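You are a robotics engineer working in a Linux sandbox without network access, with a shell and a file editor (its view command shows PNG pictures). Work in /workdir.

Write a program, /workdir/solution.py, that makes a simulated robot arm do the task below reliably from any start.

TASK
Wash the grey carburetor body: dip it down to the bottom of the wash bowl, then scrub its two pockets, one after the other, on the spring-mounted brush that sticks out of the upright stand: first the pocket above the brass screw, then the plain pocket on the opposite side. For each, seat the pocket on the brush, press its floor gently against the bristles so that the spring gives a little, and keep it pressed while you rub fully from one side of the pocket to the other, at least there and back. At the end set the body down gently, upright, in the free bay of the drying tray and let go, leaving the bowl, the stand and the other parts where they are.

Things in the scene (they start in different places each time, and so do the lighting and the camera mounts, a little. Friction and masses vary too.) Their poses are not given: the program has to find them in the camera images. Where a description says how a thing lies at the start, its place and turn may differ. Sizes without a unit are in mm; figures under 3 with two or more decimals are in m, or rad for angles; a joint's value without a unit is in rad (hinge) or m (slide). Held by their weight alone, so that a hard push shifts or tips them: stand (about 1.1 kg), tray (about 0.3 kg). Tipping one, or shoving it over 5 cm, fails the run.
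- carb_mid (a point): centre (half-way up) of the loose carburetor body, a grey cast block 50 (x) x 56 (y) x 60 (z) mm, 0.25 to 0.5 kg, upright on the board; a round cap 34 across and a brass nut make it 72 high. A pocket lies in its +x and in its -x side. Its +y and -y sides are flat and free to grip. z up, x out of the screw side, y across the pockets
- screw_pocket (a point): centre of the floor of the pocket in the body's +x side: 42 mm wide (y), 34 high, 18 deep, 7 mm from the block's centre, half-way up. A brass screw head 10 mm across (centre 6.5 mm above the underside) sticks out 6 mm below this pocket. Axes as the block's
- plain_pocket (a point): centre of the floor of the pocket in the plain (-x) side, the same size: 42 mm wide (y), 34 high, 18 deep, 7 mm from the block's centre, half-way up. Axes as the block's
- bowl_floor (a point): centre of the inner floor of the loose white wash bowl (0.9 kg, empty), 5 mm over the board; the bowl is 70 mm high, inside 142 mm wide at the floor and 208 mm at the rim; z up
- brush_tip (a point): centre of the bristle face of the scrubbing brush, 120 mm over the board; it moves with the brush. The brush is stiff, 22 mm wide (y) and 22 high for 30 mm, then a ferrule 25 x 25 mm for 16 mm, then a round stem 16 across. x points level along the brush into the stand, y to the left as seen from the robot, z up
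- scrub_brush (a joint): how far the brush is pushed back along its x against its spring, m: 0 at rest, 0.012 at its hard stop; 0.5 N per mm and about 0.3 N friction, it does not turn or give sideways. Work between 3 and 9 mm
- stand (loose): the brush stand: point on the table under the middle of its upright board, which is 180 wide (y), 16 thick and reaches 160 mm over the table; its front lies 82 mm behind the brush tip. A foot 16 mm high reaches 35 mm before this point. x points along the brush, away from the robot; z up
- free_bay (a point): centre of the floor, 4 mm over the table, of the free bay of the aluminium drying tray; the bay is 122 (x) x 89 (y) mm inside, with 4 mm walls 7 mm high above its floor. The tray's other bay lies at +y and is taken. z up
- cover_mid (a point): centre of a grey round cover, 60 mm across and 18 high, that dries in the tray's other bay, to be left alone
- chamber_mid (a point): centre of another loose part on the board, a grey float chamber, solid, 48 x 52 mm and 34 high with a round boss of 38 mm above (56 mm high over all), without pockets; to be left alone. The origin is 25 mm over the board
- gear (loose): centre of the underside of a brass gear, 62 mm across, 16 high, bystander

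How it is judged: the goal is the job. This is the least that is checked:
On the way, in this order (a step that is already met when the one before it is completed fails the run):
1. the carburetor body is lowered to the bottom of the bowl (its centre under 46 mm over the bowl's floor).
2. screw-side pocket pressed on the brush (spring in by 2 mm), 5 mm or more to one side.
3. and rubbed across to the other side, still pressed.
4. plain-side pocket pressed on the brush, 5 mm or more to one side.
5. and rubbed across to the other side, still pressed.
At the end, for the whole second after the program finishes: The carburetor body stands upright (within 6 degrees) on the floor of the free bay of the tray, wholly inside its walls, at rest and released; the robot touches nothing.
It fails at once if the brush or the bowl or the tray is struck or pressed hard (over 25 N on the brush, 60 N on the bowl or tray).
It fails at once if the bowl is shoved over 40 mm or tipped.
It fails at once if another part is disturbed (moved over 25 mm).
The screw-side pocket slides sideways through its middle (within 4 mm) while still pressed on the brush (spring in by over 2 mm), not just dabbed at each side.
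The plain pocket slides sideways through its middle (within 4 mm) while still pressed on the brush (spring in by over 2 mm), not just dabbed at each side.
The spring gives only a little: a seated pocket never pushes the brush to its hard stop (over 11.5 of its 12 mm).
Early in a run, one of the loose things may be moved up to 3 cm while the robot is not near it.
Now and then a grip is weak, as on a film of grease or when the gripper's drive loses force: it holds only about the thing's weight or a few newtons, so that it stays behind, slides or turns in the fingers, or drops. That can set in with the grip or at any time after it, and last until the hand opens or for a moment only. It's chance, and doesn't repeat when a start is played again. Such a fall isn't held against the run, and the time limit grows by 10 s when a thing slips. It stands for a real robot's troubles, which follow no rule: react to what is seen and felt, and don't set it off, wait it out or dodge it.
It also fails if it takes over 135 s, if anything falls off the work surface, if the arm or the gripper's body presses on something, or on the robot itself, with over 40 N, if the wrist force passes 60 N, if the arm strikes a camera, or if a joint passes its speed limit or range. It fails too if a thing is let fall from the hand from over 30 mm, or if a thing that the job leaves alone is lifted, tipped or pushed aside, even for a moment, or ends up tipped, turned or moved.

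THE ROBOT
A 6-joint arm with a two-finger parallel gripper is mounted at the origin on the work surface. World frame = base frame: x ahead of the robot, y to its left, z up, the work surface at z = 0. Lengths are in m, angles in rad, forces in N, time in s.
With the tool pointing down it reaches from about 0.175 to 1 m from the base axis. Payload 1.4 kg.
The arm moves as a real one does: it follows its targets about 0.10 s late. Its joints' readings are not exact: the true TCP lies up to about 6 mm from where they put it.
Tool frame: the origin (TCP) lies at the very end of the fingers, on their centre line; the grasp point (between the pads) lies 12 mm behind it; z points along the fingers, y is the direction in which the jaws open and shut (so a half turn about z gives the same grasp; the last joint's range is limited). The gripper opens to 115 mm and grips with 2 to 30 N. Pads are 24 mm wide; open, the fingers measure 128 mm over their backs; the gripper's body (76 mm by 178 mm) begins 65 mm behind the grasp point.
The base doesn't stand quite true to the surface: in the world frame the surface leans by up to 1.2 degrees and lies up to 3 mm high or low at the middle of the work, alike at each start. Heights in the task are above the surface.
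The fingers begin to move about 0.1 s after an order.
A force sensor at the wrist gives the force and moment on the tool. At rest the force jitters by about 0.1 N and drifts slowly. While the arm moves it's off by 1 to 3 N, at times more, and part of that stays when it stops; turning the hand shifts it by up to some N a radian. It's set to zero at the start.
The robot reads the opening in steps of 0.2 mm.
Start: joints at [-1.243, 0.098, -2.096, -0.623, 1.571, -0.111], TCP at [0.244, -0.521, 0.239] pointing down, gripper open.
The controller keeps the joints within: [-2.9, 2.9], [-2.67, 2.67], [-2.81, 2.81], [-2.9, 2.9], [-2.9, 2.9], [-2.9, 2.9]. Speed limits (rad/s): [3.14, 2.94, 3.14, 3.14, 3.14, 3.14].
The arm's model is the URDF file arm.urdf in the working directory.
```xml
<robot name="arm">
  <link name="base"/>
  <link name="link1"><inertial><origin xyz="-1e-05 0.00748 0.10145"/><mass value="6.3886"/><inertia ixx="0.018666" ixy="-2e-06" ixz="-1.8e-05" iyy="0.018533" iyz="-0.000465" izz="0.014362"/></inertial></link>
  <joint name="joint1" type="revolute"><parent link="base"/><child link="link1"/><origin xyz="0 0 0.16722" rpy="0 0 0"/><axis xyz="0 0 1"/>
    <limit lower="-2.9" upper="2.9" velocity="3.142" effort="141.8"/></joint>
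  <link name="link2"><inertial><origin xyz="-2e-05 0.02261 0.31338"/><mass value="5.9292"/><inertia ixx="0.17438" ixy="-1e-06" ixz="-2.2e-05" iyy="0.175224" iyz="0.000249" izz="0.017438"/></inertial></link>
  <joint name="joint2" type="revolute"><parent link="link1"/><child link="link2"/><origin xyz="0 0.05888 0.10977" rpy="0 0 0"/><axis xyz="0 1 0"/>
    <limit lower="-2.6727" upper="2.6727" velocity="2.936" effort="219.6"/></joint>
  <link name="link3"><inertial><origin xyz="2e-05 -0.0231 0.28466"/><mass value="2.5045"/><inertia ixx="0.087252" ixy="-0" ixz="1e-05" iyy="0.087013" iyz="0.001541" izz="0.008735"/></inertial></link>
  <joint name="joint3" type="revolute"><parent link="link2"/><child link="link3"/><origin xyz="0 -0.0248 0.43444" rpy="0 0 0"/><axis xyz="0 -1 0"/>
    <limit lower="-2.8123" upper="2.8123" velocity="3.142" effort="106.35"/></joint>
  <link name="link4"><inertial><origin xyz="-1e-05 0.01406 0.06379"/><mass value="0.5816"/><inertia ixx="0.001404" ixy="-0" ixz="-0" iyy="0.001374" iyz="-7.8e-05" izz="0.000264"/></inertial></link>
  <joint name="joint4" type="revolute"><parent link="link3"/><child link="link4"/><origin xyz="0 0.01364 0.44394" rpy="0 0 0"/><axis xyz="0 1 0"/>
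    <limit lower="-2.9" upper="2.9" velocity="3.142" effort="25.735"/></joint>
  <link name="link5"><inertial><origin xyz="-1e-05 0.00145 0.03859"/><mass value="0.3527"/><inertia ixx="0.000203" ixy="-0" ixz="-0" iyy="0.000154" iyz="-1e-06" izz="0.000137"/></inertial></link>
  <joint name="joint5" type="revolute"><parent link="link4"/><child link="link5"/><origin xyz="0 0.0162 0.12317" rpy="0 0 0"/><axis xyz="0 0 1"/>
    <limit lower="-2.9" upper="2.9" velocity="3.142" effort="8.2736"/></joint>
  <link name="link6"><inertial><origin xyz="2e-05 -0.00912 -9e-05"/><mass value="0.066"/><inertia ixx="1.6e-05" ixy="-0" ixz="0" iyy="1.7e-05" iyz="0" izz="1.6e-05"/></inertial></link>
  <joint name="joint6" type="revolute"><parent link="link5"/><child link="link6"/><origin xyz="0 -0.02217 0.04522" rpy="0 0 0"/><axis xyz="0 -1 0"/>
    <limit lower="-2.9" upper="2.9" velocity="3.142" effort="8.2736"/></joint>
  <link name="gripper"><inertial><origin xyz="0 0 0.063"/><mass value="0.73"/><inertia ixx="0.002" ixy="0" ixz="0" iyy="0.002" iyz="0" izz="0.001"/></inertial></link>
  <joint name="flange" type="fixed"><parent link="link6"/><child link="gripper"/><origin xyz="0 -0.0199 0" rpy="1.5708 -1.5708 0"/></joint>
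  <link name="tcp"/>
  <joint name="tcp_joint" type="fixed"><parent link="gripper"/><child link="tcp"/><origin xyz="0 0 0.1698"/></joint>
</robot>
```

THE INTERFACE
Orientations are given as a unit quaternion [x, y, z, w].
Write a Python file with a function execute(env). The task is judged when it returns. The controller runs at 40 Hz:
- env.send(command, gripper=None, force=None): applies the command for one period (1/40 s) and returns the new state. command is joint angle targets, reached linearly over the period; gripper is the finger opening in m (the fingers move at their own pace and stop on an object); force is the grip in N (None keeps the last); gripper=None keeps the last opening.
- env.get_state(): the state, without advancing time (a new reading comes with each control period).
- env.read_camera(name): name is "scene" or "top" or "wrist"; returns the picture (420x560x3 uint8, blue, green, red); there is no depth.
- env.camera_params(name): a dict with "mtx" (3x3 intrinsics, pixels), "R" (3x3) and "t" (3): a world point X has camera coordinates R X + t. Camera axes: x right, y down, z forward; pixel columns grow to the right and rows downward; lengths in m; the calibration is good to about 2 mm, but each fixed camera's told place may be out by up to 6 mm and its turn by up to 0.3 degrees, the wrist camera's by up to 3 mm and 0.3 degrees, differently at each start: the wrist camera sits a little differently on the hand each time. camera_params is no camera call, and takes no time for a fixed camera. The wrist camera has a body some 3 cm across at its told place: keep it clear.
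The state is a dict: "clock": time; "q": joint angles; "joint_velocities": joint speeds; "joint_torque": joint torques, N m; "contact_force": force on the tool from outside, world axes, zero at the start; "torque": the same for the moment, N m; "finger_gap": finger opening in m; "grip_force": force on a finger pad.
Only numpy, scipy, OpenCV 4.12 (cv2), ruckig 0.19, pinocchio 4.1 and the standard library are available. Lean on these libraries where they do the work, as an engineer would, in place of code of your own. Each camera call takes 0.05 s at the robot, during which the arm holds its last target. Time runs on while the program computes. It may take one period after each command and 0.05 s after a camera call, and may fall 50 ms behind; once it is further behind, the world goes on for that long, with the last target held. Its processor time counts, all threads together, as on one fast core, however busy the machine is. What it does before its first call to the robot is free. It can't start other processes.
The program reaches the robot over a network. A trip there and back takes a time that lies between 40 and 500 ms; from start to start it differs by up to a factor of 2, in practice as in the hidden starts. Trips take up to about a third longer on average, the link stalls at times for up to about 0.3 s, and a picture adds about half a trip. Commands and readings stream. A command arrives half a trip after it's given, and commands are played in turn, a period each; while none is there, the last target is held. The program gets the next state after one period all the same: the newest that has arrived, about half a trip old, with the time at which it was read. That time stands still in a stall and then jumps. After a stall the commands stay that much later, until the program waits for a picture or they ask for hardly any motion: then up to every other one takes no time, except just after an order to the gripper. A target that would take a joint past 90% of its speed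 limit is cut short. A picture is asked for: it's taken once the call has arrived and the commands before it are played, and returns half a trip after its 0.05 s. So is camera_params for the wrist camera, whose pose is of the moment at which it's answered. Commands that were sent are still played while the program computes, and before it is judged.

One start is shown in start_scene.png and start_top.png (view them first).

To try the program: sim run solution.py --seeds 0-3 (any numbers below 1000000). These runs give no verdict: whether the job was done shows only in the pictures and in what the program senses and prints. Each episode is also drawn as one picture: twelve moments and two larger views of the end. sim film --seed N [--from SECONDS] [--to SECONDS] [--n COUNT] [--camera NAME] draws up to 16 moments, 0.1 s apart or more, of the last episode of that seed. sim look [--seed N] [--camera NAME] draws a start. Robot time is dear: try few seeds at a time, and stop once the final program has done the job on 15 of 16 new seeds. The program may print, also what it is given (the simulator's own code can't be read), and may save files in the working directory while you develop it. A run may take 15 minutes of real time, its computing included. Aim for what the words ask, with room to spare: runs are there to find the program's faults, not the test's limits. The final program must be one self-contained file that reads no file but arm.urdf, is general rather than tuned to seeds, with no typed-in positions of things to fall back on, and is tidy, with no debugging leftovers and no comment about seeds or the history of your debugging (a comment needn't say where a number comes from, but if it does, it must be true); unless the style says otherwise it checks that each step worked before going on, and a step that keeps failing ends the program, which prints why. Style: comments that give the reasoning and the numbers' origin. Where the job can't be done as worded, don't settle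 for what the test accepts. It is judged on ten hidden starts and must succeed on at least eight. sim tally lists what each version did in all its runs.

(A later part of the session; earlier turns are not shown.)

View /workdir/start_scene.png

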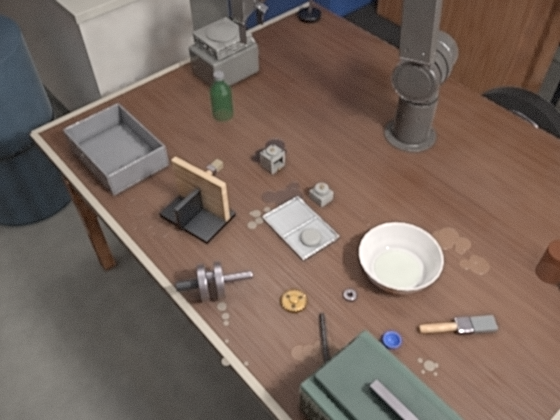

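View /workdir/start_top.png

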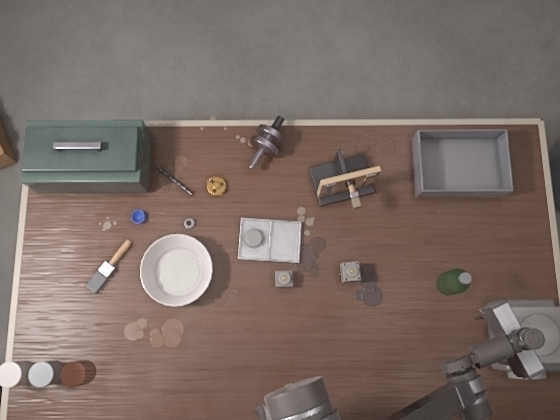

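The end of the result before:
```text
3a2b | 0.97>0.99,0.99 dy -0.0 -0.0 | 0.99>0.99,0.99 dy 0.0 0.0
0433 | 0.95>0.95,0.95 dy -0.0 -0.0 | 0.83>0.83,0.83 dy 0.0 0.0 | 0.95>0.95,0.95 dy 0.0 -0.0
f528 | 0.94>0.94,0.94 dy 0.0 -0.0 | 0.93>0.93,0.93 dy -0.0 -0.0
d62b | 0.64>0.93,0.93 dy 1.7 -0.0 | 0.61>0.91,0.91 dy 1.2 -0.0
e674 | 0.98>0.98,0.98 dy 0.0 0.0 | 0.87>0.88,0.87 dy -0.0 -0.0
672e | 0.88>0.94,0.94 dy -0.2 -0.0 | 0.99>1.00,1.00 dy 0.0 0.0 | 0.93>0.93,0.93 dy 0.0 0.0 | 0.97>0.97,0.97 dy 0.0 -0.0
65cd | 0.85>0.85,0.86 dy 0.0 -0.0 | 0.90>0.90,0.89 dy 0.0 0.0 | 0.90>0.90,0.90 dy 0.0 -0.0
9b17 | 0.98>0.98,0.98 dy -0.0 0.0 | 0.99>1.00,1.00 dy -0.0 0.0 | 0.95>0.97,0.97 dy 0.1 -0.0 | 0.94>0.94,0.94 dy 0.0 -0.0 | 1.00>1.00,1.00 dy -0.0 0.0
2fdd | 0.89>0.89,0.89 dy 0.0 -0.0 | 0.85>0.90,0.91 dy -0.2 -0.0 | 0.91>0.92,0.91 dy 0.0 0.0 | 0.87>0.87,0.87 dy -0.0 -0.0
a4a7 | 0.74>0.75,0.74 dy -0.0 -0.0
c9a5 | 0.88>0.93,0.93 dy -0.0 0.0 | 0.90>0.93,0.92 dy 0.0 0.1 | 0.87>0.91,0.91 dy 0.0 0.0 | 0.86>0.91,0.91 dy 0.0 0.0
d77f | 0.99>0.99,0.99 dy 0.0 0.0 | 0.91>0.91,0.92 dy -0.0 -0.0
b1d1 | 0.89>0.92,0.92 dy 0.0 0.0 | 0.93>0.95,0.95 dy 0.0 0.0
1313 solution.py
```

```bash
cd /workdir; wc -l a_vision.py b_world.py c_task.py; cat a_vision.py | sed -n '1,30p;160,440p'; grep -n "^def \|^class \|    def " solution.py | awk '{print $2,$3}' | cut -d'(' -f1 | sort | uniq -d
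```

```text
  461 a_vision.py
   96 b_world.py
  756 c_task.py
 1313 total
"""Wash the carburetor body: dip it, scrub both pockets on the brush, stand it in the drying tray.

The top camera gives rough places. Everything that has to be exact comes from fitting the things'
edges in wrist pictures; a Kalman filter joins those fits and calibrates arm and camera as it goes.
The link's delay rules out fast force control, so the hand is placed by sight, and the wrist sensor
confirms each contact and trims the press on the brush. A body that slips is put down, or found
where it fell and stood up, and gripped anew; then the step is done again.
"""
from collections import namedtuple
from functools import partial
from itertools import islice, product
from operator import attrgetter

import cv2
import numpy as np
import pinocchio as pin
from ruckig import InputParameter, Ruckig, Trajectory
from scipy.ndimage import map_coordinates
from scipy.spatial.distance import cdist

cv2.setNumThreads(1)    # the time of all threads is charged, so more of them gain nothing

URDF = "arm.urdf"
MM = 1e-3
DEG = np.pi / 180
X, Y, Z = np.eye(3)


class Failed(Exception):
    """A step that keeps failing: ends the program."""
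    def skin(self, step):
        """Points on the faces of the solids' bounding boxes."""
        points = []
        for centre, half, _ in self.solids:
            axes = [np.linspace(-1, 1, int(np.ceil(2 * h / step)) + 1) for h in half]
            grid = np.stack(np.meshgrid(*axes), -1).reshape(-1, 3)
            points.append(centre + half * grid[np.abs(grid).max(1) == 1])
        return np.vstack(points)


# Sizes are the task's, except those marked "seen", which were measured in the pictures.
# The origins of the things lie on the table, under their middles.

def body_shape():
    """The block with both pockets. The screw is left out, so it is alike after a half turn."""
    s = Shape()
    s.box((-7, 7), (-28, 28), (0, 60))
    s.box((-25, 25), (-28, 28), (0, 13))
    s.box((-25, 25), (-28, 28), (47, 60))
    s.cylinder(17, (60, 68))
    s.cylinder(6, (68, 72))
    s.rectangle((-25, 25), (-28, 28), 60, 4)
    s.rectangle((-25, 25), (-28, 28), 0, 6)
    s.circle((0, 0, 68), 17, 20)                   # seen: the cap's height, the nut, the bolts
    s.circle((0, 0, 72), 6, 12)
    for a in (-1, 1):
        s.box((-25, 25), (21 * a, 28 * a), (0, 60))
        s.loop([(25 * a, -21, 13), (25 * a, 21, 13), (25 * a, 21, 47), (25 * a, -21, 47)], 7)
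        for b in (-1, 1):
            s.line((25 * a, 28 * b, 0), (25 * a, 28 * b, 60), 5)
            s.circle((19 * a, 22 * b, 62), 3, 6)
    s.colour("grey", [(a * x, b * y, z) for a in (-1, 1) for b in (-1, 1)
                      for x, y, z in ((9, 9, 68), (19, 12, 60), (10, 22, 60), (25, 12, 53), (25, 12, 7),
                                      (13, 28, 45), (13, 28, 15))])
    return s


def chamber_shape():
    s = Shape()
    s.box((-24, 24), (-26, 26), (0, 34))
    s.cylinder(19, (34, 50))
    s.cylinder(5, (50, 56))
    s.rectangle((-24, 24), (-26, 26), 34, 4)
    s.rectangle((-24, 24), (-26, 26), 0, 6)
    s.circle((0, 0, 50), 19, 20)                    # seen: the boss's height and the nut
    s.circle((0, 0, 56), 5, 12)
    s.colour("grey", [(x, y, z) for x in (-1, 1) for y in (-1, 1)
                      for x, y, z in ((10 * x, 10 * y, 50), (19 * x, 21 * y, 34))])
    return s


def stand_shape():
    """Stand and brush at rest. The brush tip is 82 before the board's front: at x = -90."""
    s = Shape()
    s.box((-8, 8), (-90, 90), (0, 160))
    s.box((-35, 85), (-80, 80), (0, 16))            # seen: the foot's width and its rear
    s.box((8, 85), (-6, 6), (0, 100))               # seen: a rib behind the board
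    s.box((-20, -8), (-16, 16), (104, 136))         # seen: the brush's bush
    s.box((-90, -60), (-11, 11), (109, 131))
    s.box((-60, -44), (-12.5, 12.5), (107.5, 132.5))
    s.box((-44, -8), (-8, 8), (112, 128))
    s.rectangle((-8, 8), (-90, 90), 160, 7)
    s.rectangle((-58.9, -45.1), (-11.4, 11.4), 132.5, 2.5)      # seen: the ferrule's bevel
    s.line((-90, -11, 131), (-90, 11, 131), 1.5)
    for y in (-1, 1):
        s.line((-90, 11 * y, 131), (-60, 11 * y, 131), 1.5)
    s.colour("yellow", [(0, y, 160) for y in range(-80, 81, 20)] + [(-75, 0, 131)] * 2)
    return s


def tray_shape():
    """Two bays of 122 x 89 within 4 mm walls; the origin is under the middle of the free one."""
    s = Shape()
    s.box((-65, 65), (-48.5, 141.5), (0, 11))
    s.rectangle((-65, 65), (-48.5, 141.5), 11, 8)
    s.line((-61, 46.5, 11), (61, 46.5, 11), 24)
    s.colour("grey", [(x, y, 11) for x in (-55, 0, 55) for y in (-38, 0, 46, 93, 131)])
    s.colour("bright", s.spots["grey"] / MM)
    return s


class Bowl(Shape):
    def __init__(self):
        super().__init__()
        self.circle((0, 0, 70), 107, 72)            # seen: 214 over the rim
        self.colour("bright", [(x, y, 70) for x in (-60, 0, 60) for y in (-60, 0, 60)])

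    def distance(self, points):
        """A cylinder with a cone taken out, of radius 71 at height 5 and 104 at height 70."""
        r, z = np.hypot(points[:, 0], points[:, 1]), points[:, 2]
        inside_wall = (33 * (z - 0.005) - 65 * (r - 0.071)) / np.hypot(33, 65)
        return np.max([inside_wall, r - 0.108, z - 0.070], axis=0).min()


def fingers_shape(gap):
    """In the tool frame, for an opening in m."""
    s = Shape()
    for side in (-1, 1):
        inner = gap / MM / 2
        s.box((-13, 13), (side * inner, side * (inner + 8)), (-80, 1))
    return s


def palm_shape():
    """The gripper's body, the wrist camera and the wrist, in the tool frame."""
    s = Shape()
    s.box((-38, 38), (-89, 89), (-170, -77))
    s.box((38, 96), (-20, 20), (-170, -129))
    s.box((-50, 50), (-50, 50), (-250, -170))
    return s


BODY, CHAMBER, STAND, TRAY, BOWL = body_shape(), chamber_shape(), stand_shape(), tray_shape(), Bowl()


# ---------------------------------------------------------------- pictures

class Picture:
    """One camera picture. `camera` is the camera's pose in the world, and `screens` holds the
    (pose, shape) of whatever may stand before the thing looked for, which never screens itself."""

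    def __init__(self, image, K, camera, screens=None, last_row=None):
        self.image, self.K, self.camera, self.screens = image, K, camera, screens or {}
        self.last_row = last_row or image.shape[0] - 3
        b, g, r = cv2.split(cv2.GaussianBlur(image.astype(np.float32), (0, 0), 0.7))
        light = (b + g + r) / 3
        # Hue counts double: it parts grey metal from wood where both are equally bright.
        # The exposure varies a lot, so contrast is measured against the local brightness.
        gain = 170 / (cv2.blur(light, (61, 61)) + 40)
        self.channels = cv2.merge([gain * light, gain * 2 * (r - g), gain * (g - b)])
        self.colours = {
            "grey": np.exp(-(np.hypot(r - g, 0.5 * (g - b)) / (0.12 * light + 3)) ** 2),
            "yellow": np.clip((g - b - 0.3 * (r - g).clip(0) - 8) / 16, 0, 1),
            "brass": (g - b) / (light + 5),
            "warm": r - b,
            "bright": np.clip((light - 100) / 50, 0, 1),
            "wood": np.clip(((r - g) / (light + 1) - 0.08) / 0.06, 0, 1)}
        self._edge_maps = {}

    def pixels(self, in_camera):
        return in_camera[..., :2] / in_camera[..., 2:] * np.diag(self.K)[:2] + self.K[:2, 2]

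    def in_sight(self, shape, T, points):
        """Which points of a shape at pose T are within the frame and not hidden."""
        world = apply(T, points)
        in_camera = apply(inv(self.camera), world)
        u, v = self.pixels(in_camera).T
        seen = ((in_camera[:, 2] > 0.03) & (u > 3) & (u < self.image.shape[1] - 4)
                & (v > 3) & (v < self.last_row))
        for place, screen in {**self.screens, shape: (T, shape)}.values():
            back = inv(place)
            seen &= ~screen.hides(apply(back, self.camera[:3, 3]), apply(back, world))
        return seen

    def share_in_sight(self, shape, T):
        """The share in sight of the edge points that face the camera."""
        facing = ~shape.hides(apply(inv(T), self.camera[:3, 3]), shape.points)
        return self.in_sight(shape, T, shape.points).sum() / facing.sum()

    def normals(self, points, tangents):
        """Pixels and unit picture normals of edge points given in the camera frame."""
        uv = self.pixels(points)
        along = self.pixels(points + 1e-4 * tangents) - uv
        along /= np.linalg.norm(along, axis=1, keepdims=True) + 1e-12
        return uv, np.c_[-along[:, 1], along[:, 0]]

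    def colour_at(self, name, points):
        """How well world points show the named colour."""
        u, v = self.pixels(apply(inv(self.camera), points)).T
        return map_coordinates(self.colours[name], [v, u], order=1)

    def channels_at(self, points):
        uv = self.pixels(apply(inv(self.camera), points)).astype(np.float32)
        return cv2.remap(self.channels, uv[None], None, cv2.INTER_LINEAR)[0]

    def nearest_edges(self, uv, normal, reach):
        """Signed distance along each normal to the best edge within reach, and its contrast."""
        steps = np.arange(-np.ceil(reach) - 1.5, np.ceil(reach) + 1.6, 0.5)
        profile = 0
        for shift in (-1, 0, 1):                    # averaging along the edge calms the noise
            at = (uv + shift * normal[:, ::-1] * (1, -1))[:, None] + steps[:, None] * normal[:, None]
            profile = profile + cv2.remap(self.channels, at.astype(np.float32), None, cv2.INTER_CUBIC) / 3
        slope = np.linalg.norm(profile[:, 2:] - profile[:, :-2], axis=2)
        before, here, after = slope[:, :-2], slope[:, 1:-1], slope[:, 2:]
        steps = steps[2:-2]
        merit = ((here >= before) & (here > after)) * np.sqrt(here) * np.exp(-(steps / reach) ** 2)
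        best = np.arange(len(uv)), merit.argmax(1)
        bend = (before + after - 2 * here)[best].clip(None, -1e-6)
        between = np.clip(0.5 * (before - after)[best] / bend, -0.5, 0.5)
        return steps[best[1]] + 0.5 * between, here[best] * (merit[best] > 0)

    def edge_maps(self, blur):
        """For eight directions: how clearly an edge with that normal passes near each pixel."""
        if blur not in self._edge_maps:
            dx = cv2.Sobel(self.channels, cv2.CV_32F, 1, 0, scale=1 / 8)
            dy = cv2.Sobel(self.channels, cv2.CV_32F, 0, 1, scale=1 / 8)
            xx, xy, yy = (cv2.transform(a, np.ones((1, 3))) for a in (dx * dx, dx * dy, dy * dy))
            size = [np.sqrt(np.abs(np.cos(a) ** 2 * xx + np.sin(2 * a) * xy + np.sin(a) ** 2 * yy),
                            dtype=np.float32) for a in np.arange(8) * np.pi / 8]
            maps = []
            for k in range(8):
                clear = (size[k] - 1.5 * size[(k + 4) % 8]).clip(0)
                clear = cv2.dilate(clear / (clear + 8), np.ones((2 * blur - 1,) * 2, np.uint8))
                maps.append(cv2.GaussianBlur(clear, (0, 0), 0.6 * blur))
            self._edge_maps[blur] = np.array(maps)
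        return self._edge_maps[blur]

    def search(self, shape, poses, shifts, blur=1, count=1):
        """Try every pose at every shift; return the best poses of `count` separate places."""
        maps, to_camera = self.edge_maps(blur), inv(self.camera)
        moves = (shifts @ to_camera[:3, :3].T).astype(np.float32)
        height, width = self.image.shape[:2]

        def index(points):
            x, y, z = (moves[:, None, i] + points[:, i].astype(np.float32) for i in range(3))
            u = (x / z * float(self.K[0, 0]) + float(self.K[0, 2] + 0.5)).astype(np.int32)
            v = (y / z * float(self.K[1, 1]) + float(self.K[1, 2] + 0.5)).astype(np.int32)
            return v.clip(0, height - 1) * width + u.clip(0, width - 1)

        scores = np.zeros((len(poses), len(shifts)))
        for score, T in zip(scores, poses):
            relative = to_camera @ T
            eye = inv(relative)[:3, 3]
            keep = np.flatnonzero(~shape.hides(eye, shape.points))
            share = np.cumsum(spacing(self.pixels(apply(relative, shape.points[keep]))))
            keep = keep[np.searchsorted(share, np.linspace(0, share[-1], 64, endpoint=False))]
            points = apply(relative, shape.points[keep])
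            _, normal = self.normals(points, shape.tangents[keep] @ relative[:3, :3].T)
            direction = np.round(np.arctan2(normal[:, 1], normal[:, 0]) * 8 / np.pi).astype(int) % 8
            score += maps.take(index(points) + direction * height * width).mean(1)
            for name, spots in shape.spots.items():
                spots = spots[~shape.hides(eye, spots)]
                if len(spots):
                    score += 0.3 * self.colours[name].take(index(apply(relative, spots))).mean(1)
        found = []
        for _ in range(count):
            i, j = np.unravel_index(scores.argmax(), scores.shape)
            found.append(pose(shifts[j]) @ poses[i])
            scores[:, np.linalg.norm(shifts - shifts[j], axis=1) < 0.045] = -1
        return found

    def fit(self, shape, T, sigma, reaches=(6, 4, 3, 2, 2)):
        """Pull the shape's edges onto the picture's, from pose T that is good to `sigma` (see
        `nudged`). Returns the Fit, whose `support` is the share of edge points that found an edge."""
        seen = self.in_sight(shape, T, shape.points)
        if seen.sum() < 25:
            return Fit(T, 0.0, 0, None, None)
        to_camera, start, change = inv(self.camera), T, np.zeros(6)
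        for reach in reaches:
            arms = shape.points[seen] @ T[:3, :3].T
            points = apply(to_camera, arms + T[:3, 3])
            uv, normal = self.normals(points, shape.tangents[seen] @ (to_camera @ T)[:3, :3].T)
            miss, contrast = self.nearest_edges(uv, normal, reach)
            pull = normal * np.diag(self.K)[:2] / points[:, 2:]
            pull = np.c_[pull, -(pull * points[:, :2]).sum(1) / points[:, 2]] @ to_camera[:3, :3]
            J = np.c_[pull, np.cross(arms, pull)]           # pixels per shift and turn
            step = np.zeros(6)
            for _ in range(4):
                # Cauchy weights. A point counts as good to 1 pixel, far more than its scatter,
                # because all points of an edge share that edge's bias.
                weight = (np.clip((contrast - 3) / 10, 0, 1)
                          / (1 + ((miss - J @ step) / (0.25 * reach)) ** 2))
                information, gradient = J.T @ (weight[:, None] * J), J.T @ (weight * miss)
                step = np.linalg.solve(information + np.diag(sigma ** -2), gradient - change / sigma ** 2)
            measured_at, change = T, change + step
            T = nudged(start, change)
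        support = np.average((np.abs(miss - J @ step) < 1) & (contrast > 5), weights=spacing(uv))
        covariance = inv(information + np.diag((5 * sigma) ** -2))
        return Fit(T, support, seen.sum(), nudged(measured_at, covariance @ gradient), covariance)

    def brass_nuts(self, places, count):
        """The likeliest of the places for a grey part with a brass nut on top: a warm spot within
        a ring of grey, 15 mm out."""
        angles = np.arange(12) * np.pi / 6
        ring = 15 * MM * np.c_[np.cos(angles), np.sin(angles), 0 * angles]
        warm = sum(self.colour_at("warm", places + r) for r in ring) / len(ring)
        grey = sum(self.colour_at("grey", places + r) for r in ring) / len(ring)
        score = (self.colour_at("warm", places) - warm).clip(0) * grey ** 2
        found = []
        for _ in range(count):
            found.append(places[score.argmax()])
def __init__
def distance
```

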